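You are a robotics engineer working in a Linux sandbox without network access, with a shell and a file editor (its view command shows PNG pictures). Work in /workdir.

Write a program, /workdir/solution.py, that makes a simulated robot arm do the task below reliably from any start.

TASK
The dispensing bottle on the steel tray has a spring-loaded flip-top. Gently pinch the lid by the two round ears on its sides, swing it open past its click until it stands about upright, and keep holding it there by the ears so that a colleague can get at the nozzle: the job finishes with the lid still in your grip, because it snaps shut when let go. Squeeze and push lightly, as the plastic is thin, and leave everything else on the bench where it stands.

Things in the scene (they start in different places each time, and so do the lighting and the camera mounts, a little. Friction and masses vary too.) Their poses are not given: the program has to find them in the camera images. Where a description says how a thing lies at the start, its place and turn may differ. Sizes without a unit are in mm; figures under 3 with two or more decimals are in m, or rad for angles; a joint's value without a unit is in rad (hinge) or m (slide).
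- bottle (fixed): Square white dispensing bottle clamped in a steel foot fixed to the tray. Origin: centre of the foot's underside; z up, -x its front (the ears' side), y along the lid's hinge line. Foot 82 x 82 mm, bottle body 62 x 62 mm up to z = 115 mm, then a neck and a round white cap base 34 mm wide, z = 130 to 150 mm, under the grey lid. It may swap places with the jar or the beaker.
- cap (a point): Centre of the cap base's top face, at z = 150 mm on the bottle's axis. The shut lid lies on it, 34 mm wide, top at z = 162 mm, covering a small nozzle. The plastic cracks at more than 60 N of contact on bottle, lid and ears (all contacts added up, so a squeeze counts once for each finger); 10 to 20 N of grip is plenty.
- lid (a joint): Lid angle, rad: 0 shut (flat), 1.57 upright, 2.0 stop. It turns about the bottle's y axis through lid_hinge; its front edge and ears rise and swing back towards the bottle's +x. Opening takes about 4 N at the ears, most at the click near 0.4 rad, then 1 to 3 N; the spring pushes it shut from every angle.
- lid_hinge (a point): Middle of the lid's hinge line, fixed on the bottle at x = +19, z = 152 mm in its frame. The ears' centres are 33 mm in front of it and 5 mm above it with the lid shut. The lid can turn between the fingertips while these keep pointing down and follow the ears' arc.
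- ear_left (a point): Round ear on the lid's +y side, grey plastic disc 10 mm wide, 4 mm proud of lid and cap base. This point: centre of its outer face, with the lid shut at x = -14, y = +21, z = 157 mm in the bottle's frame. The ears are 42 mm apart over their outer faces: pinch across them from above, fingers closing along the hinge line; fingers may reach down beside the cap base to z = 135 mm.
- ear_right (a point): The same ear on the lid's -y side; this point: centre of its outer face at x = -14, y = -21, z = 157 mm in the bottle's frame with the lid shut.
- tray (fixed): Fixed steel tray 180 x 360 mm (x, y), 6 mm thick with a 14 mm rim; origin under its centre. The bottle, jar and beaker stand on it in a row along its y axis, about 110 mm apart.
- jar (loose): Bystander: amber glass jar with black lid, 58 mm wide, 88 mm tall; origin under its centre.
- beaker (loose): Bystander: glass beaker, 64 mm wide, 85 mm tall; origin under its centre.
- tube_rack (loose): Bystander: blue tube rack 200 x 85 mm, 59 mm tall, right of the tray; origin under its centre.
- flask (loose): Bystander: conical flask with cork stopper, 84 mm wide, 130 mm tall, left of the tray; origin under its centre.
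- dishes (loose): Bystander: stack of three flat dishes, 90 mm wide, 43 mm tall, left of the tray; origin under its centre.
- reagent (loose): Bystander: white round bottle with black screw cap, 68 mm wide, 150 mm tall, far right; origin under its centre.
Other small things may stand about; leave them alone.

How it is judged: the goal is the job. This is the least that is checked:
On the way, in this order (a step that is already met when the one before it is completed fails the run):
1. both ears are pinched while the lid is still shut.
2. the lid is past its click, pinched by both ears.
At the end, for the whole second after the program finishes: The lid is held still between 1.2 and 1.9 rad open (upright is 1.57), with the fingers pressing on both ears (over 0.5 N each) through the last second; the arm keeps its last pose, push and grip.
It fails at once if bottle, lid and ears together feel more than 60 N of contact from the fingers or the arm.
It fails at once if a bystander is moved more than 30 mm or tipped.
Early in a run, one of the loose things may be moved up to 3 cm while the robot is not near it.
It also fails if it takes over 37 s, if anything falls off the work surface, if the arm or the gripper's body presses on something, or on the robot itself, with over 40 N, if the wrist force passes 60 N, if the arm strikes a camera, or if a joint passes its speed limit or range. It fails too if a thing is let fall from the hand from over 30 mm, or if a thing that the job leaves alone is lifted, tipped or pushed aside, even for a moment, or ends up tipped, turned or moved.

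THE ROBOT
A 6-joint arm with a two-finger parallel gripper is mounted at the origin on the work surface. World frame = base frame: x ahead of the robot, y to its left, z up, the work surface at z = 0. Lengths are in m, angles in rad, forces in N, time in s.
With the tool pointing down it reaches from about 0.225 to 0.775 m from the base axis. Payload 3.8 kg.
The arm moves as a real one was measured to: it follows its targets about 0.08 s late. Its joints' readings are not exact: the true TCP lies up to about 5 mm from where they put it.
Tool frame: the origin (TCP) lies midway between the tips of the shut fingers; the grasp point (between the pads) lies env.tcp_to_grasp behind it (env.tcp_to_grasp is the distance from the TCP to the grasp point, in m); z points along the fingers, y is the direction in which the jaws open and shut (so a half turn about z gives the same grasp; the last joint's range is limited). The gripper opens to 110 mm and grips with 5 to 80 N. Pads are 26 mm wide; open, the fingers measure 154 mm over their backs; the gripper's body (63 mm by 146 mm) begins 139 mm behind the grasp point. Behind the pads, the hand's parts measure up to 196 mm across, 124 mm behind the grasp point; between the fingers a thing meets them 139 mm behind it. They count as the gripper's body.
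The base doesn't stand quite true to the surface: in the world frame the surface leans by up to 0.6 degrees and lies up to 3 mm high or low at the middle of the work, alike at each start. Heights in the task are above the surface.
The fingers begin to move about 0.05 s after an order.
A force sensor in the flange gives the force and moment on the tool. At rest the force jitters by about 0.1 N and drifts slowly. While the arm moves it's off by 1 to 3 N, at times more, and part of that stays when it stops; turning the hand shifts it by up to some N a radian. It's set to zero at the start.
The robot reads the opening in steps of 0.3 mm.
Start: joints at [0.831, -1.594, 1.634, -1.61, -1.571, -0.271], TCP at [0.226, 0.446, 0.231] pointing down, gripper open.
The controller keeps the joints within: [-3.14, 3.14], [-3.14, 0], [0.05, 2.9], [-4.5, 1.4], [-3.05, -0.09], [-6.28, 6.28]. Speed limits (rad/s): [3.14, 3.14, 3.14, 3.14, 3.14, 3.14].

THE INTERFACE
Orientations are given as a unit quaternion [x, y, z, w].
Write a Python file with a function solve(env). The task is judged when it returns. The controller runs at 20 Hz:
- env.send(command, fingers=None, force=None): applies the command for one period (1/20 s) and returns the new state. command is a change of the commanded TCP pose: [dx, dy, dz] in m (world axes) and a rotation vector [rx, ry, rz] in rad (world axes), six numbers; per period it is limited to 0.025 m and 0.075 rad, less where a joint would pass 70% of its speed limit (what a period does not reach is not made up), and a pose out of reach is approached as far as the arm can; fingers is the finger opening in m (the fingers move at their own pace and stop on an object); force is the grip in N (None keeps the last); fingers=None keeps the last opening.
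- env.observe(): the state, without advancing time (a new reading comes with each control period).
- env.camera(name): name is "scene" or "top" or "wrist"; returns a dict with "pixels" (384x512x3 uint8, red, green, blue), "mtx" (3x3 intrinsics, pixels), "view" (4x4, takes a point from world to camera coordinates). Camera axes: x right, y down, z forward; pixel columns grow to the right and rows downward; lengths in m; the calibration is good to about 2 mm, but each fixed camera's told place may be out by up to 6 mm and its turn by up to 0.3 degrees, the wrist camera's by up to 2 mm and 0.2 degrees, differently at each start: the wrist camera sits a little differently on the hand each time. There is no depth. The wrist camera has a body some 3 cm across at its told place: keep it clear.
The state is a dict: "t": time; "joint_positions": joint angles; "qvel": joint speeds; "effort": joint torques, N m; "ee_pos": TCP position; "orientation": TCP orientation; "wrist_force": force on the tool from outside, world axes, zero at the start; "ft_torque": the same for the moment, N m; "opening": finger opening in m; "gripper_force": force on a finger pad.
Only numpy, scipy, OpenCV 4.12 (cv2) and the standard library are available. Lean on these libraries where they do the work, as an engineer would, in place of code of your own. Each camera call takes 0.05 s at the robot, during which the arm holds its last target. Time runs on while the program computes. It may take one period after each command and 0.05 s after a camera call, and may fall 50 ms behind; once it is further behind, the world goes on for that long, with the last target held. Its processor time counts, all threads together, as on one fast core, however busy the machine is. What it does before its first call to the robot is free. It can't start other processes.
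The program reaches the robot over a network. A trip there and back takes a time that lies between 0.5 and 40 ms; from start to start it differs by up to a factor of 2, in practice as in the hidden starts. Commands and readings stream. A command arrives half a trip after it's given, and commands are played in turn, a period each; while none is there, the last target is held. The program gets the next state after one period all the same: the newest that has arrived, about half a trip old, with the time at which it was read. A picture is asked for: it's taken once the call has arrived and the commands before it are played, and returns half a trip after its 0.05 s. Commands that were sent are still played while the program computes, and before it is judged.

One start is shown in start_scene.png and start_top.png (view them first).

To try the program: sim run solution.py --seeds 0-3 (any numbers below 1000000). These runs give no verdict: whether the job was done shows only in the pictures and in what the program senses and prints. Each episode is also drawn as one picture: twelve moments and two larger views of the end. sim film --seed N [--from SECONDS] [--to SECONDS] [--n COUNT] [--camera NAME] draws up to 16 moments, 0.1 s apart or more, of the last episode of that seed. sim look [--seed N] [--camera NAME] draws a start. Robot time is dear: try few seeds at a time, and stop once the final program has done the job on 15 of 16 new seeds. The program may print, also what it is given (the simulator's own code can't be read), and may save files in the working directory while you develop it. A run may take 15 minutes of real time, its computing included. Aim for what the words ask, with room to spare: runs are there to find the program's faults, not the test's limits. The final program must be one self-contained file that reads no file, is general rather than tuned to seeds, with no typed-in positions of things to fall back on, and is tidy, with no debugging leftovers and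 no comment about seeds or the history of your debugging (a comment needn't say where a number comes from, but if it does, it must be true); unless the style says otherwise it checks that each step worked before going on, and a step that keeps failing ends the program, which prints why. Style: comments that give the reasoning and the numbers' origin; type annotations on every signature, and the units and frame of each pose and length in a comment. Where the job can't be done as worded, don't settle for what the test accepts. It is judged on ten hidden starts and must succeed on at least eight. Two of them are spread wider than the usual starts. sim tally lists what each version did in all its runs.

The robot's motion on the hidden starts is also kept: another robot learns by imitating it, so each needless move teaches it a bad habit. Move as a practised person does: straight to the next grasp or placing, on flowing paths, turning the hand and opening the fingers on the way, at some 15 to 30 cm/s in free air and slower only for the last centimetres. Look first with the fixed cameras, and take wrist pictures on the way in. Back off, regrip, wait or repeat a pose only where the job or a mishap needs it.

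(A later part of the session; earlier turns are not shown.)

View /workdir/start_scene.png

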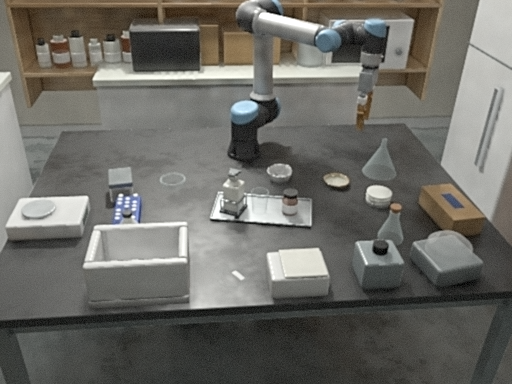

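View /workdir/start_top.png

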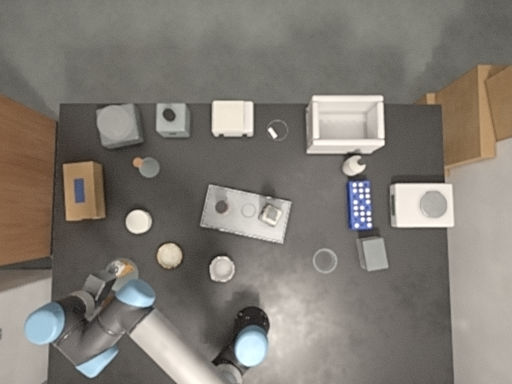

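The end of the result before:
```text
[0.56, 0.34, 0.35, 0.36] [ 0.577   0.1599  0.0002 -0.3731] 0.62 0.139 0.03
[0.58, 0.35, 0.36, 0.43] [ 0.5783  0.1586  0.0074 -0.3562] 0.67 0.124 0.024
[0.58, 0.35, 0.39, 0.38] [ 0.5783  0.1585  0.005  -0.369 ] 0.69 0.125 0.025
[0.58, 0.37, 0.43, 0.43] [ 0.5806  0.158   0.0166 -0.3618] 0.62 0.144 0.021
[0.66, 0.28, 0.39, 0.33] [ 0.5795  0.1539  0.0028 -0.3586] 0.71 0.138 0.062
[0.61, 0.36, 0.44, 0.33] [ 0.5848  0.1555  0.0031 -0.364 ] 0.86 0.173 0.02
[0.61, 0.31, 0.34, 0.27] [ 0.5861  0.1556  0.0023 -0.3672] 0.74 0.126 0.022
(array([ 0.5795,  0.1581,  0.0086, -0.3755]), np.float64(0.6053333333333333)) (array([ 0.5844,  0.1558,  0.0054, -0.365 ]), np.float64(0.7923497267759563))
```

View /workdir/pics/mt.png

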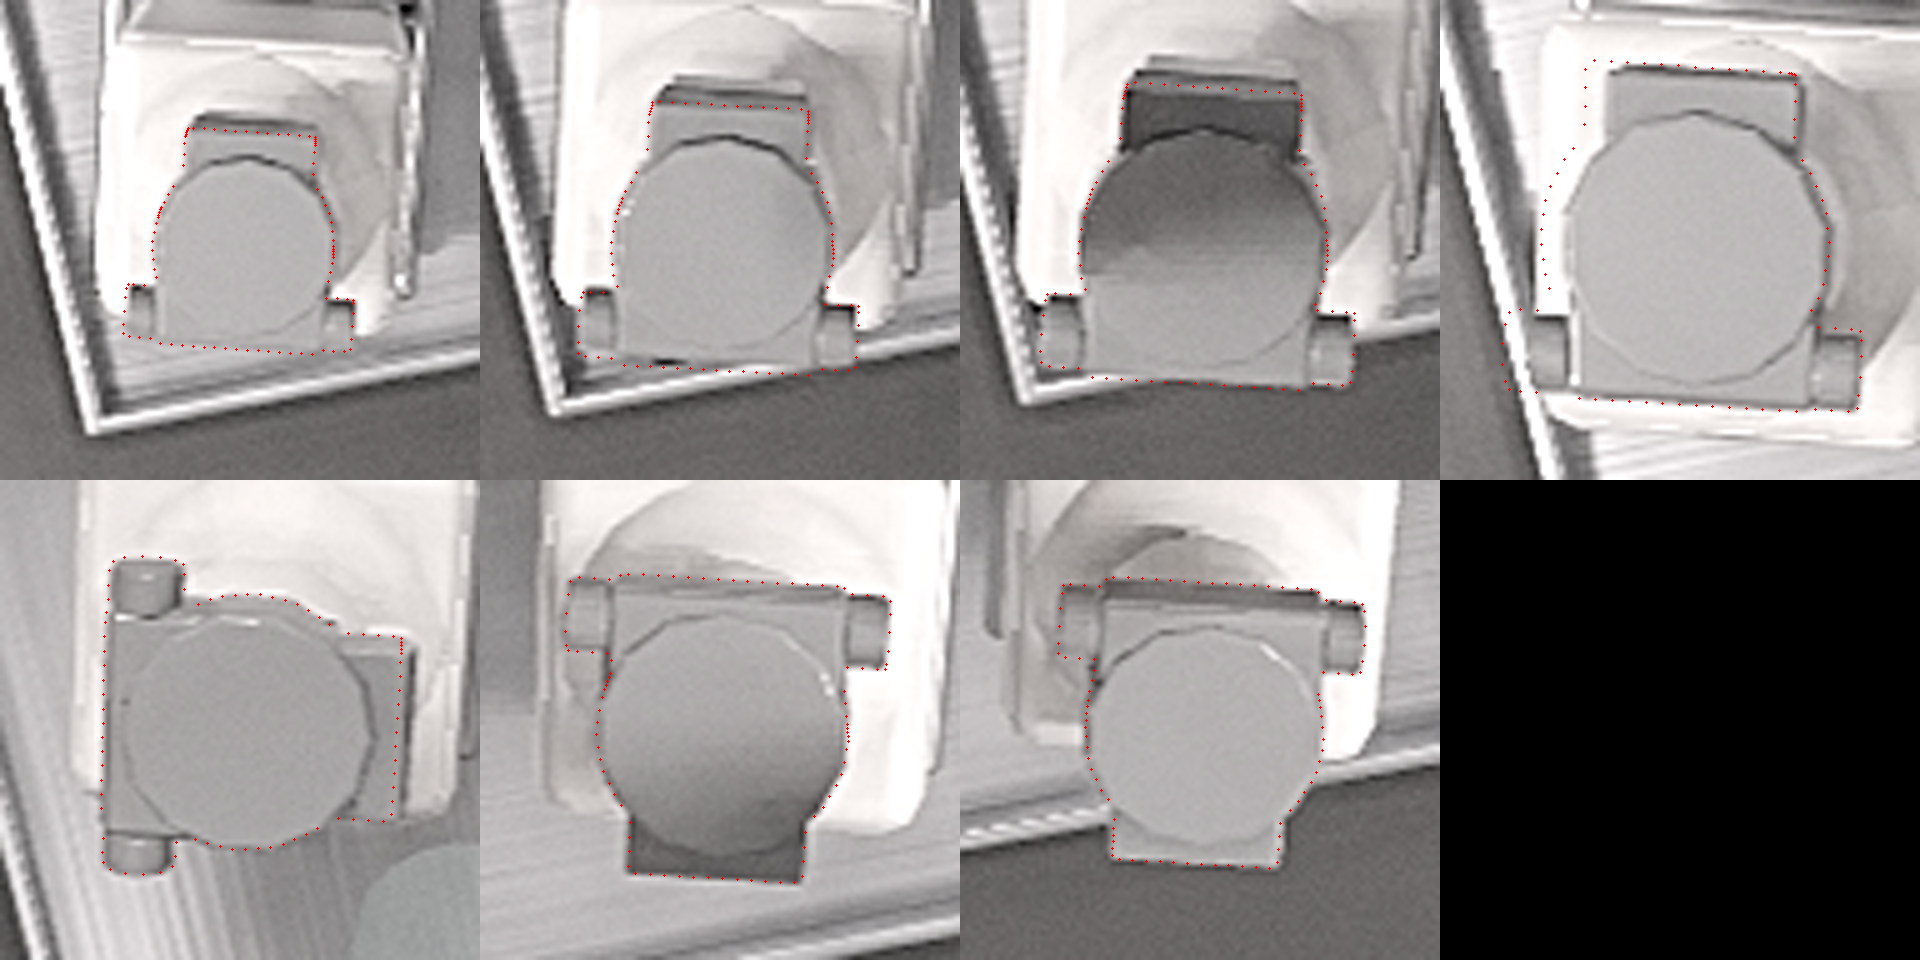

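```bash
cd /workdir; cat > solution.py <<'E'
"""Pinch the dispensing bottle's flip-top by its ears, swing it upright and hold it there.

1. The fixed cameras find the tray, and the bottle on it, to about a centimetre.
2. On the way in, the lid's outline is fitted in two wrist pictures. That places the ears
   relative to the hand, so the error of the joint readings drops out.
3. The fingers pinch lightly while the hand gives way sideways, until both ears bear alike.
4. The hand, still pointing down, follows the ears' arc about the hinge and stays at its end.

Units are m, rad, N and s. A pose is [x, y, z, yaw] in the world frame. The bottle's pose is that
of its own frame. The hand's pose is that of the TCP pointing down; at yaw 0 the jaws close along
world y and the wrist camera is on the +x side.
"""
from __future__ import annotations

from collections.abc import Generator
from dataclasses import dataclass
from typing import Any

import cv2
import numpy as np
from scipy.optimize import least_squares
from scipy.spatial.transform import Rotation

Array = np.ndarray
Outline = tuple[Array, Array]            # points (m) along edges, and the unit tangents there
Segment = tuple[Array, Array]            # the two ends (m) of a straight edge
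MM = 1e-3
PERIOD = 0.05                            # s, one control period

# Sizes from the task sheet: m, bottle frame unless stated.
TRAY_HALF = (90 * MM, 180 * MM)          # along the tray's x and y
TRAY_RIM_Z = 14 * MM                     # above the bench
TRAY_FLOOR_Z = 6 * MM                    # above the bench; the bottle's origin lies on it
FOOT_HALF, BODY_HALF, BODY_TOP = 41 * MM, 31 * MM, 115 * MM
LID_RADIUS, LID_TOP = 17 * MM, 162 * MM
HINGE = np.array([19, 0, 152]) * MM
EARS = np.array([-14, 0, 157]) * MM      # midway between the ears, lid shut
EAR_RADIUS, EAR_SPAN = 5 * MM, 42 * MM
UPRIGHT = np.pi / 2                      # rad, lid angle

# The grip. The tips may go 22 mm below the ears' centres and must pass their rims at 5 mm;
# midway leaves some 8 mm either way for the error in height.
TIP_BELOW_EARS = 13 * MM
HOVER = 55 * MM                          # above the pinch: the tips clear the shut lid by 37 mm
JAWS_READY = 66 * MM                     # 12 mm of room beside each ear
JAWS_PINCH = 30 * MM                     # ordered opening; the ears stop the fingers before it
SPAN_TOLERANCE = 3 * MM                  # tells the ears (42 mm) from lid or cap base (34 mm)
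TOUCH_FORCE = 6.0                        # N a finger, until the hand is centred
GRIP_FORCE = 14.0                        # N a finger: 28 N in all, of the 60 N that crack the plastic
BUMP_FORCE = 8.0                         # N at the wrist; the sensor errs by 1 to 3 N on the move
JAM_FORCE = 15.0                         # N at the wrist; opening the lid takes about 4 N

CRUISE = 0.28                            # m/s in free air
TURN_RATE = 1.1                          # rad/s; the controller allows 1.5
SWING_TIME = 1.8                         # s for the ears' 52 mm of arc
ATTEMPTS = 3


class Mishap(Exception):
    """A step did not work; the message says why."""


# ---------------------------------------------------------------- geometry

def turn_z(yaw: float) -> Array:
    """Rotation matrix for `yaw` (rad) about z."""
    return Rotation.from_euler("z", yaw).as_matrix()


def wrap(angle: float, period: float) -> float:
    """`angle` (rad) brought within half a `period` (rad) of zero."""
    return (angle + period / 2) % period - period / 2


def to_world(pose: Array, points: Array) -> Array:
    """`points` (m, in the frame that stands at `pose`) in the world frame."""
    return points @ turn_z(pose[3]).T + pose[:3]


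def grid(xs: Array, ys: Array) -> Array:
    """All level offsets [x, y, 0] (m) made of `xs` and `ys`, with y running fastest."""
    x, y = np.meshgrid(xs, ys, indexing="ij")
    return np.stack([x.ravel(), y.ravel(), np.zeros(x.size)], axis=-1)


def rectangle(x0: float, x1: float, half_y: float, z: float) -> Array:
    """Corners (m) of a level rectangle that is symmetric in y."""
    return np.array([[x0, -half_y, z], [x1, -half_y, z], [x1, half_y, z], [x0, half_y, z]])


def circle(radius: float, z: float, count: int) -> Array:
    """`count` corners (m) on a level circle about the z axis."""
    a = np.arange(count) * 2 * np.pi / count
    return np.stack([radius * np.cos(a), radius * np.sin(a), np.full(count, z)], axis=-1)


def prism(face: Array, sweep: tuple[float, float, float]) -> Array:
    """Corners (m) of the solid made by moving the corners `face` along `sweep` (m)."""
    return np.vstack([face, face + sweep])


def ring(corners: Array) -> list[Segment]:
    """The edges of the closed polygon through `corners` (m)."""
    return list(zip(corners, np.roll(corners, -1, axis=0)))


def sample(segments: list[Segment], pitch: float) -> Outline:
    """Points about `pitch` (m) apart along `segments`, in the segments' frame."""
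    starts, ends = np.array(segments).transpose(1, 0, 2)
    lengths = np.linalg.norm(ends - starts, axis=1)
    counts = np.maximum(1, np.round(lengths / pitch)).astype(int)
    share = np.concatenate([(np.arange(n) + 0.5) / n for n in counts])
    starts, spans, lengths = (np.repeat(a, counts, axis=0) for a in (starts, ends - starts, lengths))
    return starts + share[:, None] * spans, spans / lengths[:, None]


# The shut lid as convex parts (corners in m, bottle frame). The ears are from the task sheet;
# the other sizes were measured in wrist pictures.
EAR_FACE = circle(EAR_RADIUS, 0.0, 12)[:, [0, 2, 1]] + EARS
LID_PARTS = [
    prism(circle(16.7 * MM, 152 * MM, 20), (0, 0, 10 * MM)),                      # disc
    prism(rectangle(10 * MM, 22 * MM, 11.7 * MM, 152 * MM), (0, 0, 6 * MM)),      # hinge tab
    prism(rectangle(-18.8 * MM, -8 * MM, 15 * MM, 152 * MM), (0, 0, 9 * MM)),     # front bar
    prism(EAR_FACE + [0, EAR_SPAN / 2, 0], (0, -6 * MM, 0)),                      # left ear
    prism(EAR_FACE - [0, EAR_SPAN / 2, 0], (0, 6 * MM, 0)),                       # right ear
]


def bottle_outline(pose: Array, eye: Array) -> Outline:
    """The main edges (m, bottle frame) of the bottle at `pose`, seen from `eye` (m, world)."""
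    eye = (eye - pose[:3]) @ turn_z(pose[3])
    overhead = eye[2] > 2 * np.hypot(eye[0], eye[1])
    shoulder = rectangle(-BODY_HALF, BODY_HALF, BODY_HALF, BODY_TOP)
    foot = ring(rectangle(-FOOT_HALF, FOOT_HALF, FOOT_HALF, 3 * MM))
    middles = [(a + b)[:2] / 2 for a, b in foot]
    facing = [(eye[:2] - middle) @ middle > 0 for middle in middles]
    edges = ring(shoulder) + ring(circle(LID_RADIUS, EARS[2], 8))
    edges += [edge for edge, seen in zip(foot, facing) if seen or overhead]
    if not overhead:
        # The upright edges on the silhouette, where a near side meets a far one.
        edges += [(corner, np.r_[corner[:2], 15 * MM])
                  for k, corner in enumerate(shoulder) if facing[k] != facing[k - 1]]
    return sample(edges, 10 * MM)


def lid_outline(pose: Array, eye: Array) -> Outline:
    """The silhouette (m, bottle frame) of the shut lid, bottle at `pose`, from `eye` (m, world)."""
    eye = (eye - pose[:3]) @ turn_z(pose[3])

    def flatten(points: Array) -> Array:
        """Slopes of the sight lines to `points` (m, bottle frame)."""
        return ((points - eye)[:, :2] / (eye[2] - points[:, 2:])).astype(np.float32)

    hulls = [part[cv2.convexHull(flatten(part), returnPoints=False)[:, 0]] for part in LID_PARTS]
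    points, tangents = [], []
    for hull in hulls:
        p, t = sample(ring(hull), 2 * MM)
        others = [flatten(other) for other in hulls if other is not hull]
        # Keep what lies outside every other part by 2 mrad, about a pixel.
        free = [all(cv2.pointPolygonTest(other, spot, True) < -0.002 for other in others)
                for spot in flatten(p).tolist()]
        points.append(p[free])
        tangents.append(t[free])
    return np.vstack(points), np.vstack(tangents)


# ---------------------------------------------------------------- seeing

class Picture:
    """A calibrated picture and its edges. Edges hold up under the changing light; shades do not."""

    FAINT = 5.0                          # grey levels a pixel at which an edge counts half

    def __init__(self, shot: dict[str, Array]) -> None:
        self.matrix = shot["mtx"] @ shot["view"][:3]         # m, world -> pixels
        self.eye = np.linalg.inv(shot["view"])[:3, 3]        # m, world
        self.grey = cv2.cvtColor(shot["pixels"], cv2.COLOR_RGB2GRAY).astype(np.float32)
        smooth = cv2.GaussianBlur(self.grey, (0, 0), 0.7)
        self.gx = cv2.Sobel(smooth, cv2.CV_32F, 1, 0, scale=1 / 8)
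        self.gy = cv2.Sobel(smooth, cv2.CV_32F, 0, 1, scale=1 / 8)
        # Edge direction as a doubled angle: light-to-dark and dark-to-light count alike,
        # and edges that run every which way cancel.
        power = self.gx**2 + self.gy**2 + self.FAINT**2
        self.field = cv2.merge([(self.gx**2 - self.gy**2) / power, 2 * self.gx * self.gy / power])

    def project(self, points: Array) -> Array:
        """Pixels (column, row) of `points` (m, world)."""
        h = points @ self.matrix[:, :3].T + self.matrix[:, 3]
        return h[:, :2] / h[:, 2:]

    def normals(self, pose: Array, outline: Outline) -> Array:
        """Unit normals, in the picture, of an outline whose frame stands at `pose`."""
        points, tangents = outline
        along = self.project(to_world(pose, points + MM * tangents)) - self.project(to_world(pose, points))
        return along[:, ::-1] * [-1, 1] / (np.linalg.norm(along, axis=1, keepdims=True) + 1e-12)

    def support(self, pose: Array, outline: Outline, shifts: Array) -> Array:
        """How well (-1 to 1) edges follow the outline at `pose` plus each of `shifts` (m, world)."""
        nx, ny = self.normals(pose, outline).T
        wanted = np.stack([nx**2 - ny**2, 2 * nx * ny], axis=-1).astype(np.float32)
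        base = (to_world(pose, outline[0]) @ self.matrix[:, :3].T + self.matrix[:, 3]).astype(np.float32)
        move = (shifts @ self.matrix[:, :3].T).astype(np.float32)
        u, v, w = (move[:, k, None] + base[:, k] for k in range(3))
        found = cv2.remap(self.field, u / w, v / w, cv2.INTER_LINEAR)
        return np.einsum("sk,k->s", found.reshape(len(shifts), -1), wanted.ravel()) / len(wanted)


def find_tray(top: Picture) -> Array:
    """Pose of the tray, with its x axis leading away from the robot.

    The picture is laid flat at the rim's height, at each turn, and searched for four edges the
    tray's length and width apart. The weakest side counts for half, which rules out other boxes.
    """
    cell, reach = 4 * MM, 0.62           # m: about a pixel; half the side of the searched square
    middle = np.array([0.5, 0.0, TRAY_RIM_Z])            # m, world: the middle of the arm's reach
    size = round(2 * reach / cell)
    hx, hy = (round(half / cell) for half in TRAY_HALF)
    best_score, best = -1.0, np.zeros(4)
    for yaw in np.radians(np.arange(-90, 90, 3)):
        x_axis, y_axis, _ = turn_z(yaw).T
        corner = middle - reach * (x_axis + y_axis)
        cells_to_world = np.vstack([np.c_[cell * y_axis, cell * x_axis, corner], [0, 0, 1]])
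        flat = cv2.warpPerspective(top.grey, top.matrix @ cells_to_world, (size, size),
                                   flags=cv2.INTER_LINEAR | cv2.WARP_INVERSE_MAP)
        gx2 = cv2.Sobel(flat, cv2.CV_32F, 0, 1, scale=1 / 8)**2
        gy2 = cv2.Sobel(flat, cv2.CV_32F, 1, 0, scale=1 / 8)**2
        edge = (gx2 - gy2) / (gx2 + gy2 + Picture.FAINT**2)
        long = cv2.dilate(cv2.blur(edge, (2 * hy - 3, 1)), np.ones((3, 1), np.uint8))
        short = cv2.dilate(cv2.blur(-edge, (1, 2 * hx - 3)), np.ones((1, 3), np.uint8))
        sides = [long[:-2 * hx, hy:-hy], long[2 * hx:, hy:-hy],
                 short[hx:-hx, :-2 * hy], short[hx:-hx, 2 * hy:]]
        score = (sum(sides) / 4 + np.minimum.reduce(sides)) / 2
        row, column = np.unravel_index(score.argmax(), score.shape)
        if score[row, column] > best_score:
            centre = cells_to_world[:2] @ [column + hy, row + hx, 1]
            best_score, best = score[row, column], np.r_[centre, 0.0, yaw]
    if best_score < 0.45:                # the tray scored 0.85 or more in practice pictures
        raise Mishap(f"the top camera shows no tray (best match {best_score:.2f})")
    return best


def find_bottles(pictures: list[Picture], tray: Array) -> list[Array]:
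    """Likely poses of the bottle on the tray at pose `tray`, best first.

    The body is square, so each yaw is only known up to quarter turns.
    """
    xs, ys = np.arange(-44, 45, 4) * MM, np.arange(-148, 149, 4) * MM     # tray frame
    shifts = grid(xs, ys) @ turn_z(tray[3]).T
    yaws = tray[3] + np.radians(np.arange(-45, 45, 7.5))
    scores = np.zeros((len(yaws), len(shifts)))
    for k, yaw in enumerate(yaws):
        pose = np.r_[tray[:2], TRAY_FLOOR_Z, yaw]
        for picture in pictures:
            score = picture.support(pose, bottle_outline(pose, picture.eye), shifts).reshape(len(xs), -1)
            # Each camera may be out by 6 mm and 0.3 degrees, so near misses count too.
            near = [cv2.dilate(score, np.ones((n, n), np.uint8)) for n in (3, 5)]
            scores[k] += (score + sum(near)).ravel()
    poses = []
    for _ in range(ATTEMPTS):
        k, spot = np.unravel_index(scores.argmax(), scores.shape)
        poses.append(np.r_[tray[:2] + shifts[spot, :2], TRAY_FLOOR_Z, yaws[k]])
        scores[:, np.linalg.norm(shifts - shifts[spot], axis=1) < 2 * BODY_HALF] = -np.inf
    return poses


def search_lid(picture: Picture, guess: Array) -> Generator[None, None, Array]:
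    """Pose of the bottle from its lid, within 24 mm of the pose `guess`, in any quarter turn.

    Like `fit_lid`, it yields after each slice of work so that the arm can keep moving.
    """
    steps = np.arange(-24, 24.1, 1.5) * MM
    shifts = grid(steps, steps)
    best_score, best = -1.0, guess
    for quarter in range(4):
        facing = guess + [0, 0, 0, quarter * np.pi / 2]
        outline = lid_outline(facing, picture.eye)
        for turn in np.radians(np.arange(-12, 13, 6)):
            pose = facing + [0, 0, 0, turn]
            score = picture.support(pose, outline, shifts)
            if score.max() > best_score:
                best_score, best = score.max(), pose + np.r_[shifts[score.argmax()], 0]
        if quarter % 2:
            yield
    return best


def fit_lid(pictures: list[Picture], pose: Array) -> Generator[None, None, Array]:
    """`pose` of the bottle, refined until the lid's silhouette lies on edges in all `pictures`."""
    for window in (2.5, 2.0, 1.5):       # pixels searched on either side of the silhouette
        offsets = np.arange(-window, window + 0.01, 0.25)
        marks = []
        for picture in pictures:
            outline = lid_outline(pose, picture.eye)
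            pixels, normals = picture.project(to_world(pose, outline[0])), picture.normals(pose, outline)
            lines = (pixels[:, None] + offsets[:, None] * normals[:, None]).astype(np.float32)
            gx, gy = (cv2.remap(g, lines, None, cv2.INTER_CUBIC) for g in (picture.gx, picture.gy))
            slope = np.abs(gx * normals[:, :1] + gy * normals[:, 1:])
            peak = slope.argmax(axis=1)
            inside = (peak > 0) & (peak < len(offsets) - 1)
            weights = inside * np.minimum(slope.max(axis=1) / (2 * Picture.FAINT), 1)
            marks.append((picture, outline[0], pixels + offsets[peak, None] * normals, normals, weights))

        def misses(trial: Array) -> Array:
            """Weighted pixels between silhouette and edges, with the bottle at the pose `trial`."""
            gaps = [w * np.sum((picture.project(to_world(trial, points)) - seen) * n, axis=1)
                    for picture, points, seen, n, w in marks]
            # The bottle stands on the tray, give or take the errors of bench and arm.
            return np.concatenate(gaps + [np.full(8, (trial[2] - TRAY_FLOOR_Z) / (8 * MM))])

        fit = least_squares(misses, pose, loss="soft_l1", f_scale=0.4, x_scale=[MM, MM, 5 * MM, 0.05], max_nfev=6)
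        pose = fit.x
        yield
    weights = np.concatenate([mark[-1] for mark in marks])
    share = np.mean((weights > 0.3) & (np.abs(fit.fun[:len(weights)]) < 0.8 * weights))
    print(f"lid at {np.round(pose, 4)}, {share:.0%} of its outline seen")
    if share < 0.45:
        raise Mishap(f"the wrist camera shows no shut lid there ({share:.0%} of its outline)")
    return pose


# ---------------------------------------------------------------- moving

def progress(ticks: int, rise: float, fall: float) -> Array:
    """Share of a move done in each of `ticks` periods.

    The speed swells smoothly over the first `rise` and dies away over the last `fall` of the time.
    """
    t = (np.arange(ticks) + 0.5) / ticks
    speed = np.sin(np.pi / 2 * np.minimum(1, np.minimum(t / rise, (1 - t) / fall)))**2
    return speed / speed.sum()


class Hand:
    """The hand, pointing down. Strokes add up, so one flows into the next without a stop."""

    def __init__(self, env: Any) -> None:
        self.env = env
        self.state = env.observe()
        x_axis = Rotation.from_quat(self.state["orientation"]).as_matrix()[:, 0]
        # The pose ordered so far. The tool's x axis points away from the camera.
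        self.pose = np.r_[self.state["ee_pos"], np.arctan2(-x_axis[1], -x_axis[0])]
        self.steps = np.zeros((0, 4))    # changes of pose still to be sent, one a period
        self.jaws: float | None = None   # m, ordered opening
        self.grip = TOUCH_FORCE          # N
        self.zero = np.zeros(3)          # N, world: the force reading when nothing is touched

    @property
    def goal(self) -> Array:
        """The pose at which the planned strokes end."""
        return self.pose + self.steps.sum(axis=0)

    @property
    def force(self) -> Array:
        """Force on the tool (N, world) since the last `tare`."""
        return self.state["wrist_force"] - self.zero

    def tare(self) -> None:
        """Take the present force reading as zero: every move leaves an offset in it."""
        self.zero = self.state["wrist_force"].copy()

    def stroke(self, change: Array, seconds: float, rise: float = 0.5, fall: float = 0.5) -> None:
        """Add a smooth `change` of pose that starts now; `rise` and `fall` as in `progress`."""
        ticks = max(2, round(seconds / PERIOD))
        self.steps = np.pad(self.steps, ((0, max(0, ticks - len(self.steps))), (0, 0)))
        self.steps[:ticks] += np.outer(progress(ticks, rise, fall), change)

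    def travel(self, goal: Array) -> None:
        """Add a straight stroke to the pose `goal`; the turn ends before the travel does."""
        change = goal - self.goal
        cruise, turning = np.linalg.norm(change[:3]) / CRUISE, abs(change[3]) / TURN_RATE
        # Ramps cost half their length: 0.4 s up, and 0.7 s down to have time for a picture.
        seconds = max(cruise + 0.55, 2 * np.sqrt(0.55 * cruise) if cruise > 0.55 else 0, turning / 0.6, 0.5)
        self.stroke(change * [1, 1, 1, 0], seconds, min(0.4 / seconds, 0.4), min(0.7 / seconds, 0.6))
        self.stroke(change * [0, 0, 0, 1], 0.8 * seconds, 0.25, 0.25)

    def tick(self, shift: Array | float = 0.0) -> None:
        """Play one period of the planned strokes, plus `shift` (m, world)."""
        step = self.steps[:1].sum(axis=0)
        self.steps = self.steps[1:]
        step[:3] += shift
        self.pose = self.pose + step
        self.state = self.env.send(np.r_[step[:3], 0.0, 0.0, step[3]], fingers=self.jaws, force=self.grip)

    def play(self, leave: int = 0) -> None:
        """Play the planned strokes up to their last `leave` periods."""
        while len(self.steps) > leave:
            self.tick()

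    def meanwhile(self, work: Generator[None, None, Array]) -> Array:
        """Result of `work`, with a period of the planned strokes played after each slice of it."""
        try:
            while True:
                next(work)
                self.tick()
        except StopIteration as done:
            return done.value


def pinch_pose(bottle: Array, hand_yaw: float) -> Array:
    """Pose of the hand on the ears of the bottle at pose `bottle`, turned least from `hand_yaw`."""
    tip = to_world(bottle, EARS - [0, 0, TIP_BELOW_EARS])
    return np.r_[tip, hand_yaw + wrap(bottle[3] - hand_yaw, np.pi)]


def ear_arc(angle: float) -> Array:
    """From the hinge to the ears (m, bottle frame) with the lid open by `angle` (rad)."""
    return Rotation.from_euler("y", angle).apply(EARS - HINGE)


def give_way(force: float) -> float:
    """Step (m) to take this period with a `force` (N) that does no useful work."""
    excess = np.sign(force) * max(abs(force) - 1.0, 0.0)
    return float(np.clip(0.03 * MM * excess, -0.4 * MM, 0.4 * MM))


# ---------------------------------------------------------------- the job

def approach(hand: Hand, guess: Array) -> Array:
    """Bring the open fingers beside the ears of the bottle near pose `guess`; return its pose."""
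    hover = np.array([0, 0, HOVER, 0])
    hand.jaws = JAWS_READY
    hand.travel(pinch_pose(guess, guess[3]) + hover)
    hand.play(leave=10)
    first = Picture(hand.env.camera("wrist"))
    hand.tick()
    bottle = hand.meanwhile(search_lid(first, guess))
    bottle = hand.meanwhile(fit_lid([first], bottle))

    target = pinch_pose(bottle, hand.goal[3])
    miss = target + hover - hand.goal
    if np.linalg.norm(miss[:2]) > 20 * MM or abs(miss[3]) > 0.3:
        # Too much to put right before the tips are level with the lid.
        hand.travel(target + hover)
        hand.play(leave=4)
    hand.stroke((target - hand.goal) * [1, 1, 0, 1], 0.4)
    hand.stroke(target - hand.goal, 1.0, 0.3, 0.7)
    hand.play(leave=12)
    second = Picture(hand.env.camera("wrist"))
    hand.tick()
    hand.tare()
    bottle = hand.meanwhile(fit_lid([first, second], bottle))
    hand.stroke(pinch_pose(bottle, hand.goal[3]) - hand.goal, 0.35)
    while len(hand.steps):
        hand.tick()
        if np.linalg.norm(hand.force) > BUMP_FORCE:
            raise Mishap("the fingers met something on the way down")
    return bottle


def holds_ears(hand: Hand) -> bool:
    """Whether the fingers press on something as wide as the ears."""
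    return abs(hand.state["opening"] - EAR_SPAN) < SPAN_TOLERANCE and hand.state["gripper_force"] > 2.0


def pinch(hand: Hand, bottle: Array) -> None:
    """Close on the ears of the bottle at pose `bottle`, and centre the hand on them."""
    hinge_axis = turn_z(bottle[3])[:, 1]
    hand.jaws = JAWS_PINCH
    for _ in range(3):
        hand.tick()
    hand.tare()
    calm = 0
    for _ in range(round(3.0 / PERIOD)):
        sideways = hand.force @ hinge_axis
        hand.tick(hinge_axis * give_way(sideways))
        if hand.state["opening"] < EAR_SPAN - SPAN_TOLERANCE:
            break
        calm = calm + 1 if holds_ears(hand) and abs(sideways) < 2.5 else 0
        if calm >= 2:
            hand.grip = GRIP_FORCE
        if calm >= 5:
            return
    raise Mishap(f"the fingers did not settle on both ears (opening {hand.state['opening'] / MM:.1f} mm)")


def swing(hand: Hand, bottle: Array) -> None:
    """Carry the pinched ears of the bottle at pose `bottle` round the hinge, and hold them there."""
    axes = turn_z(bottle[3])
    turns = np.r_[UPRIGHT * progress(round(SWING_TIME / PERIOD), 0.35, 0.35), np.zeros(8)]
    angle = 0.0
    for turn in turns:
        step = axes @ (ear_arc(angle + turn) - ear_arc(angle))
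        spoke = axes @ ear_arc(angle) / np.linalg.norm(EARS - HINGE)
        step += sum(way * give_way(hand.force @ way) for way in (axes[:, 1], spoke))
        hand.tick(step)
        angle += turn
        if not holds_ears(hand):
            raise Mishap(f"the ears slipped from the fingers at {angle:.2f} rad")
        if np.linalg.norm(hand.force) > JAM_FORCE:
            raise Mishap(f"the lid jammed at {angle:.2f} rad")


def back_off(hand: Hand, height: float) -> None:
    """Let go and rise to `height` (m, world z of the TCP), ready for another try."""
    hand.steps = hand.steps[:0]
    hand.jaws, hand.grip = JAWS_READY, TOUCH_FORCE
    for _ in range(10):
        if hand.state["opening"] < JAWS_READY - 10 * MM:
            hand.tick()
    hand.travel(np.r_[hand.pose[:2], max(height, hand.pose[2]), hand.pose[3]])
    hand.play()


def solve(env: Any) -> None:
    """Open the lid and keep hold of it, or print why that could not be done."""
    pictures = [Picture(env.camera(name)) for name in ("top", "scene")]
    try:
        guesses = find_bottles(pictures, find_tray(pictures[0]))
    except Mishap as why:
        print(f"Stopped: {why}.")
        return
    hand = Hand(env)
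    guess = guesses[0]
    print(guess)
    for attempt in range(1, ATTEMPTS + 1):
        try:
            guess = approach(hand, guess)
            pinch(hand, guess)
            swing(hand, guess)
        except Mishap as why:
            print(f"Attempt {attempt}: {why}.")
            back_off(hand, pinch_pose(guess, 0.0)[2] + HOVER)
        else:
            print("The lid is held upright.")
            return
    print(f"Stopped: {ATTEMPTS} attempts failed.")
E
cat > dev.py <<'E'
import pickle,time,sys,types,numpy as np
m=types.ModuleType('sol'); sys.modules['sol']=m
exec(compile(open('/workdir/solution.py').read(),'solution.py','exec'),m.__dict__)
class W:
    def __init__(s,e): s.e=e; s.log=[]; s.cams=[]; s.tcp_to_grasp=e.tcp_to_grasp
    def observe(s): return s.e.observe()
    def send(s,c,fingers=None,force=None):
        r=s.e.send(c,fingers=fingers,force=force); s.log.append((np.array(c),fingers,force,r)); return r
    def camera(s,n):
        c=s.e.camera(n); s.cams.append((n,len(s.log),c)); return c
def solve(env):
    w=W(env)
    try: m.solve(w)
    finally:
        for i in range(20): w.send(np.zeros(6))
        w.camera('wrist'); w.camera('scene')
        pickle.dump((w.log,w.cams),open(f'/workdir/data/r{time.time_ns()}.pkl','wb'))
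E
cat > show.py <<'E'
import pickle,glob,sys,numpy as np
from scipy.spatial.transform import Rotation as R
np.set_printoptions(precision=1,suppress=True,linewidth=200)
log,cams=pickle.load(open(sorted(glob.glob('data/r*'))[int(sys.argv[1])],'rb'))
x=R.from_quat(log[-1][3]['orientation']).as_matrix()[:,0]; A=R.from_euler('z',np.arctan2(-x[1],-x[0])).as_matrix()
p0=log[-1][3]['ee_pos']; print([(n,k) for n,k,c in cams])
for i,(c,f,g,s) in enumerate(log):
    if i>=int(sys.argv[2]) and i<len(log)-14: print(i,f"{s['t']:.2f}",c[:3]@A*1e3,(s['ee_pos']-p0)@A*1e3,'F',s['wrist_force']@A,f"{s['opening']*1e3:.1f} {s['gripper_force']:.1f}",g)
E
sim run dev.py --seeds 2; python3 show.py -1 0
```

```text
seed 2: ran (8.49 s, 0.12 s of it while the program computed)
  peaks (forces smoothed over 0.04 s; joint_speed as a share of its limit): {'wrist_N': 7.05, 'joint_speed': 0.21}
  printed:
    [ 0.59272633  0.15515743  0.006      -0.36651914]
    lid at [ 0.5799  0.158   0.0037 -0.3637], 73% of its outline seen
    lid at [ 0.5797  0.1582  0.0066 -0.369 ], 61% of its outline seen
    The lid is held upright.
seed 2 drawn, picture: /workdir/pics/film_16_2.png
1 run
[('top', 0), ('scene', 0), ('wrist', 35), ('wrist', 49), ('wrist', 133), ('scene', 133)]
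0 0.30 [ 0.1 -0.  -0. ] [-457.5  141.2   51.7] F [ 0.1 -0.1  0. ] 110.5 0.0 6.0
1 0.35 [ 1.1 -0.3 -0.1] [-457.4  141.2   51.7] F [-0.3 -0.1 -0. ] 105.9 0.0 6.0
2 0.40 [ 2.8 -0.9 -0.2] [-456.9  141.    51.7] F [-0.9  0.2  0.1] 90.6 0.0 6.0
3 0.45 [ 5.  -1.6 -0.3] [-455.2  140.5   51.6] F [-1.4  0.5 -0.2] 75.3 0.0 6.0
4 0.50 [ 7.5 -2.4 -0.5] [-451.6  139.4   51.4] F [-1.9  0.1 -0. ] 69.2 0.0 6.0
5 0.55 [ 9.8 -3.2 -0.6] [-445.8  137.5   51. ] F [-2.1  1.1  0.4] 67.0 0.0 6.0
6 0.60 [11.6 -3.7 -0.7] [-437.7  134.9   50.5] F [-2.4  0.4 -0.3] 66.4 0.0 6.0
7 0.65 [12.6 -4.1 -0.8] [-427.5  131.7   49.9] F [-2.5  0.7  0.2] 66.1 0.0 6.0
8 0.70 [12.8 -4.1 -0.8] [-415.7  127.9   49.2] F [-0.1  0.8  0.4] 66.1 0.0 6.0
9 0.75 [12.8 -4.1 -0.8] [-403.2  123.9   48.4] F [ 0.1 -0.5 -0.5] 66.1 0.0 6.0
10 0.80 [12.8 -4.1 -0.8] [-390.5  119.8   47.7] F [-0.9 -0.5  1.4] 66.1 0.0 6.0
11 0.85 [12.8 -4.1 -0.8] [-377.6  115.8   47. ] F [-0.4 -0.3  0.2] 66.1 0.0 6.0
12 0.90 [12.8 -4.1 -0.8] [-364.8  111.6   46.2] F [ 0.2 -1.2  0.3] 66.1 0.0 6.0
13 0.95 [12.8 -4.1 -0.8] [-352.   107.5   45.4] F [-0.7 -0.4  0.4] 66.1 0.0 6.0
14 1.00 [12.8 -4.1 -0.8] [-339.3  103.4   44.6] F [-0.9  0.1  0.9] 66.1 0.0 6.0
15 1.05 [12.8 -4.1 -0.8] [-326.5   99.3   43.8] F [-0.2 -0.9  0.2] 66.1 0.0 6.0
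16 1.10 [12.8 -4.1 -0.8] [-313.7   95.2   43.1] F [-0.3 -1.   0.3] 66.1 0.0 6.0
17 1.15 [12.8 -4.1 -0.8] [-300.9   91.1   42.2] F [-0.6 -1.5  1.3] 66.1 0.0 6.0
18 1.20 [12.8 -4.1 -0.8] [-288.1   87.    41.5] F [-1.7 -1.2 -0.3] 66.1 0.0 6.0
19 1.25 [12.8 -4.1 -0.8] [-275.3   82.9   40.7] F [-0.7 -1.3 -0.7] 66.1 0.0 6.0
20 1.30 [12.8 -4.1 -0.8] [-262.6   78.8   40. ] F [-0.3 -2.1 -0.3] 66.1 0.0 6.0
21 1.35 [12.8 -4.1 -0.8] [-249.8   74.7   39.2] F [-1.8 -1.6 -1.2] 66.1 0.0 6.0
22 1.40 [12.8 -4.1 -0.8] [-237.    70.6   38.4] F [ 0.2 -1.7 -1.4] 66.1 0.0 6.0
23 1.45 [12.8 -4.1 -0.8] [-224.2   66.5   37.7] F [-1.  -0.8 -1.2] 66.1 0.0 6.0
24 1.50 [12.8 -4.1 -0.8] [-211.5   62.4   36.9] F [-0.1 -1.5 -0.9] 66.1 0.0 6.0
25 1.55 [12.8 -4.1 -0.8] [-198.7   58.3   36.1] F [-1.  -0.5 -0.8] 66.1 0.0 6.0
26 1.60 [12.8 -4.1 -0.8] [-185.9   54.1   35.4] F [-1.3 -0.  -0.3] 66.1 0.0 6.0
27 1.65 [12.8 -4.1 -0.8] [-173.1   50.    34.6] F [-1.5 -1.  -0.1] 66.1 0.0 6.0
28 1.70 [12.8 -4.1 -0.8] [-160.3   45.9   33.8] F [-1.  -1.5 -0.7] 66.1 0.0 6.0
29 1.75 [12.8 -4.1 -0.8] [-147.6   41.8   33. ] F [-1.  -2.1 -0.5] 66.1 0.0 6.0
30 1.80 [12.8 -4.1 -0.8] [-134.8   37.7   32.3] F [-1.7 -1.2 -0.2] 66.1 0.0 6.0
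31 1.85 [12.7 -4.1 -0.8] [-122.    33.6   31.5] F [-1.4 -0.9 -0.6] 66.1 0.0 6.0
32 1.90 [12.4 -4.  -0.7] [-109.2   29.5   30.8] F [-1.8 -1.6  1.5] 66.1 0.0 6.0
33 1.95 [11.7 -3.8 -0.7] [-96.7  25.5  30. ] F [-2.5 -1.5 -0.3] 66.1 0.0 6.0
34 2.00 [10.8 -3.5 -0.7] [-84.6  21.6  29.2] F [-2.4 -0.9 -0.4] 66.1 0.0 6.0
35 2.12 [ 9.7 -3.1 -0.6] [-66.   15.3  27.8] F [-3.  -0.9 -0.8] 66.1 0.0 6.0
36 2.17 [ 8.4 -2.7 -0.5] [-61.   13.9  27.7] F [-3.5 -0.6  0.4] 66.1 0.0 6.0
37 2.22 [ 7.  -2.2 -0.4] [-53.2  11.5  27.4] F [-1.7 -0.6 -0.2] 66.1 0.0 6.0
38 2.27 [ 5.6 -1.8 -0.3] [-45.6   9.   26.9] F [-0.1 -1.3 -0.1] 66.1 0.0 6.0
39 2.32 [ 4.2 -1.3 -0.3] [-39.    6.8  26.5] F [-0.5 -1.4 -0. ] 66.1 0.0 6.0
40 2.37 [ 2.9 -0.9 -0.2] [-33.8   5.1  26.1] F [-1.  -1.1 -0. ] 66.1 0.0 6.0
41 2.42 [ 1.7 -0.6 -0.2] [-29.9   3.8  25.8] F [-1.4 -1.3  0.1] 66.1 0.0 6.0
42 2.47 [-0.  -0.5 -0.9] [-27.3   3.   25.6] F [-0.5 -1.4 -0.4] 66.1 0.0 6.0
43 2.52 [-1.9 -0.5 -2.1] [-26.2   2.4  25.1] F [-0.4 -1.1  0.2] 66.1 0.0 6.0
44 2.57 [-3.1 -0.5 -3.6] [-26.7   1.9  23.7] F [-0.2 -1.3  1.2] 66.1 0.0 6.0
45 2.62 [-3.1 -0.5 -4.9] [-28.8   1.5  21.1] F [-0.5 -1.2  1.3] 66.1 0.0 6.0
46 2.67 [-2.2 -0.4 -5.6] [-31.6   1.   17.3] F [-1.9 -1.6  0.7] 66.1 0.0 6.0
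47 2.72 [-1.  -0.2 -5.7] [-34.4   0.6  12.3] F [-1.7 -1.2  0.3] 66.1 0.0 6.0
48 2.77 [-0.1 -0.  -5.6] [-36.2   0.4   6.8] F [-2.  -0.9 -0.3] 66.1 0.0 6.0
49 2.89 [ 0.   0.  -5.3] [-37.7   0.   -2.9] F [-1.9 -1.3  0.2] 66.1 0.0 6.0
50 2.94 [ 0.   0.  -4.9] [-37.3   0.2  -5.2] F [-1.3 -1.3  1.5] 66.1 0.0 6.0
51 2.99 [ 0.   0.  -4.4] [-37.3   0.2  -9.5] F [-0.5 -1.5  0.8] 66.1 0.0 6.0
52 3.04 [ 0.   0.  -3.8] [-37.4   0.1 -14.2] F [-0.9 -1.6  0.5] 66.1 0.0 6.0
53 3.09 [-0.   0.  -3.1] [-37.5   0.1 -18.4] F [-1.  -0.9 -0. ] 66.1 0.0 6.0
54 3.14 [-0.   0.  -2.2] [-37.5   0.1 -22.1] F [-0.9 -1.6 -0.1] 66.1 0.0 6.0
55 3.19 [-0.1  0.  -1.2] [-37.6   0.1 -25. ] F [-1.2 -1.6 -0.1] 66.1 0.0 6.0
56 3.24 [-0.1  0.  -0.5] [-37.6   0.1 -26.9] F [-0.8 -1.7 -0.1] 66.1 0.0 6.0
57 3.29 [-0.1  0.  -0.2] [-37.6   0.2 -28. ] F [-0.8 -1.4 -0. ] 66.1 0.0 6.0
58 3.34 [-0.   0.  -0.1] [-37.7   0.2 -28.4] F [-0.5 -1.4  0.7] 66.1 0.0 6.0
59 3.39 [-0.   0.  -0.1] [-37.7   0.2 -28.6] F [-0.6 -1.3  0.6] 66.1 0.0 6.0
60 3.44 [ 0.  0. -0.] [-37.7   0.3 -28.7] F [-0.7 -1.2  0.7] 66.1 0.0 6.0
61 3.49 [0. 0. 0.] [-37.7   0.3 -28.8] F [-0.8 -1.5  0.4] 66.1 0.0 6.0
62 3.54 [0. 0. 0.] [-37.7   0.3 -28.8] F [-0.7 -1.4  0.6] 61.2 0.0 6.0
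63 3.59 [0. 0. 0.] [-37.7   0.3 -28.8] F [-0.5 -1.5  0.5] 46.2 0.0 6.0
64 3.64 [0. 0. 0.] [-37.7   0.  -28.8] F [-1.3 -3.4  1.3] 39.8 6.1 6.0
65 3.69 [-0. -0.  0.] [-37.7   0.  -28.8] F [-1.3 -3.4  1. ] 39.8 6.0 6.0
66 3.74 [-0. -0.  0.] [-37.6  -0.  -28.8] F [-1.1 -3.4  0.9] 39.5 14.0 14.0
67 3.79 [-0. -0.  0.] [-37.6  -0.  -28.8] F [-1.2 -3.3  0.8] 39.5 14.0 14.0
68 3.84 [-0. -0.  0.] [-37.6  -0.  -28.8] F [-1.3 -3.1  0.9] 39.5 14.0 14.0
69 3.89 [ 0. -0.  0.] [-37.6  -0.1 -28.8] F [-1.  -3.   0.8] 39.5 14.0 14.0
70 3.94 [ 0.  -0.   0.1] [-37.6  -0.1 -28.8] F [-0.7 -2.8  0.8] 39.5 14.0 14.0
71 3.99 [ 0.  -0.   0.2] [-37.6  -0.1 -28.8] F [-0.6 -3.  -0. ] 39.5 14.0 14.0
72 4.04 [ 0.1 -0.   0.4] [-37.6  -0.1 -28.7] F [-0.2 -2.8 -1.4] 39.5 14.0 14.0
73 4.09 [ 0.1 -0.   0.6] [-37.7  -0.1 -28.5] F [ 0.2 -2.5 -2.4] 39.5 14.0 14.0
74 4.14 [ 0.2 -0.   0.9] [-37.6  -0.1 -28.2] F [-0.3 -2.6 -3. ] 39.5 14.0 14.0
75 4.19 [ 0.3 -0.   1.1] [-37.5  -0.1 -27.5] F [-0.5 -2.1 -3.5] 39.5 14.0 14.0
76 4.24 [ 0.4 -0.   1.4] [-37.3  -0.1 -26.6] F [-0.5 -2.1 -4.6] 39.5 14.0 14.0
77 4.29 [ 0.6 -0.   1.6] [-37.   -0.1 -25.4] F [-0.7 -1.6 -5.2] 39.5 14.0 14.0
78 4.34 [ 0.7 -0.   1.8] [-36.7  -0.1 -24. ] F [-1.  -1.7 -5.2] 39.5 14.0 14.0
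79 4.39 [ 0.9 -0.   1.9] [-36.2  -0.1 -22.4] F [-2.3 -2.2 -5.3] 39.5 14.0 14.0
80 4.44 [ 1.1 -0.   1.9] [-35.5  -0.1 -20.7] F [-3.1 -1.8 -5.5] 39.5 14.0 14.0
81 4.49 [ 1.2 -0.   1.9] [-34.7  -0.1 -18.9] F [-4.5 -1.5 -5.4] 39.5 14.0 14.0
82 4.54 [ 1.3 -0.   1.8] [-33.6  -0.1 -17. ] F [-5.  -2.6 -4.9] 39.5 14.0 14.0
83 4.59 [ 1.4 -0.   1.7] [-32.5  -0.1 -15.2] F [-5.7 -2.2 -5. ] 39.5 14.0 14.0
84 4.64 [ 1.6 -0.   1.6] [-31.2  -0.  -13.4] F [-6.2 -2.5 -3.9] 39.5 14.0 14.0
85 4.69 [ 1.7 -0.   1.5] [-29.8  -0.  -11.7] F [-7.  -2.9 -2.8] 39.5 14.0 14.0
86 4.74 [ 1.7 -0.   1.4] [-28.3  -0.  -10.1] F [-7.6 -2.6 -2.5] 39.5 14.0 14.0
87 4.79 [ 1.8 -0.   1.3] [-26.6  -0.   -8.5] F [-7.8 -2.4 -1.8] 39.5 14.0 14.0
88 4.84 [ 1.9 -0.   1.2] [-24.8   0.   -7.1] F [-8.4 -2.2 -0.8] 39.5 14.0 14.0
89 4.89 [ 2.  -0.   1.1] [-22.9   0.   -5.8] F [-8.  -3.4 -0.1] 39.5 14.0 14.0
90 4.94 [ 2.  -0.   0.9] [-21.    0.   -4.5] F [-7.8 -3.3  0.6] 39.5 14.0 14.0
91 4.99 [ 2.1 -0.   0.8] [-18.9   0.   -3.4] F [-8.  -2.9  0.4] 39.5 14.0 14.0
92 5.04 [ 2.2 -0.   0.6] [-16.7   0.   -2.5] F [-7.9 -3.2  1.3] 39.5 14.0 14.0
93 5.09 [ 2.1 -0.   0.5] [-14.5   0.   -1.7] F [-6.4 -2.9  1.5] 39.5 14.0 14.0
94 5.14 [ 2.1 -0.   0.3] [-12.3   0.   -1. ] F [-6.4 -3.1  2.8] 39.5 14.0 14.0
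95 5.19 [ 1.9 -0.   0.2] [-10.1   0.   -0.5] F [-5.7 -2.5  2.6] 39.5 14.0 14.0
96 5.24 [ 1.7 -0.   0.1] [-8.1 -0.  -0.2] F [-5.7 -2.3  2.8] 39.5 14.0 14.0
97 5.29 [ 1.4 -0.  -0. ] [-6.2 -0.  -0. ] F [-5.4 -1.9  2.9] 39.5 14.0 14.0
98 5.34 [ 1.2 -0.  -0. ] [-4.5 -0.   0.1] F [-5.  -2.4  3.4] 39.5 14.0 14.0
99 5.39 [ 0.9 -0.  -0. ] [-3.1 -0.   0.1] F [-5.2 -2.1  3.2] 39.5 14.0 14.0
100 5.44 [ 0.6 -0.  -0. ] [-2.  -0.   0.1] F [-4.9 -1.9  3.5] 39.5 14.0 14.0
101 5.49 [ 0.4 -0.  -0. ] [-1.1 -0.   0. ] F [-4.7 -2.1  3.3] 39.5 14.0 14.0
102 5.54 [ 0.2 -0.   0. ] [-0.5 -0.  -0. ] F [-5.  -2.3  3.3] 39.5 14.0 14.0
103 5.59 [ 0.1 -0.   0. ] [-0.2 -0.  -0. ] F [-4.9 -1.9  2.9] 39.5 14.0 14.0
104 5.64 [ 0. -0.  0.] [-0. -0. -0.] F [-4.6 -1.8  3. ] 39.5 14.0 14.0
105 5.69 [ 0. -0.  0.] [ 0.  0. -0.] F [-4.7 -1.9  2.8] 39.5 14.0 14.0
106 5.74 [ 0. -0.  0.] [ 0. -0. -0.] F [-4.8 -1.9  2.6] 39.5 14.0 14.0
107 5.79 [ 0. -0.  0.] [ 0. -0. -0.] F [-4.8 -2.   2.2] 39.5 14.0 14.0
108 5.84 [ 0. -0.  0.] [ 0. -0. -0.] F [-4.7 -2.   2.4] 39.5 14.0 14.0
109 5.89 [ 0. -0.  0.] [ 0. -0. -0.] F [-4.8 -2.1  2.6] 39.5 14.0 14.0
110 5.94 [ 0. -0.  0.] [-0.  0. -0.] F [-5.  -1.9  2.4] 39.5 14.0 14.0
111 5.99 [ 0. -0.  0.] [-0.  0. -0.] F [-4.8 -2.1  2.4] 39.5 14.0 14.0
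112 6.04 [ 0. -0.  0.] [-0. -0. -0.] F [-4.5 -1.9  2. ] 39.5 14.0 14.0
113 6.09 [0. 0. 0.] [-0. -0. -0.] F [-4.9 -1.9  2.1] 39.5 14.0 None
114 6.14 [0. 0. 0.] [-0. -0. -0.] F [-4.9 -2.1  2.1] 39.5 14.0 None
115 6.19 [0. 0. 0.] [-0.  0. -0.] F [-4.9 -2.   2.4] 39.5 14.0 None
116 6.24 [0. 0. 0.] [-0. -0.  0.] F [-4.8 -2.1  2.1] 39.5 14.0 None
117 6.29 [0. 0. 0.] [-0. -0. -0.] F [-5.  -2.   2.4] 39.5 14.0 None
118 6.34 [0. 0. 0.] [-0. -0. -0.] F [-4.8 -2.1  2.2] 39.5 14.0 None
```

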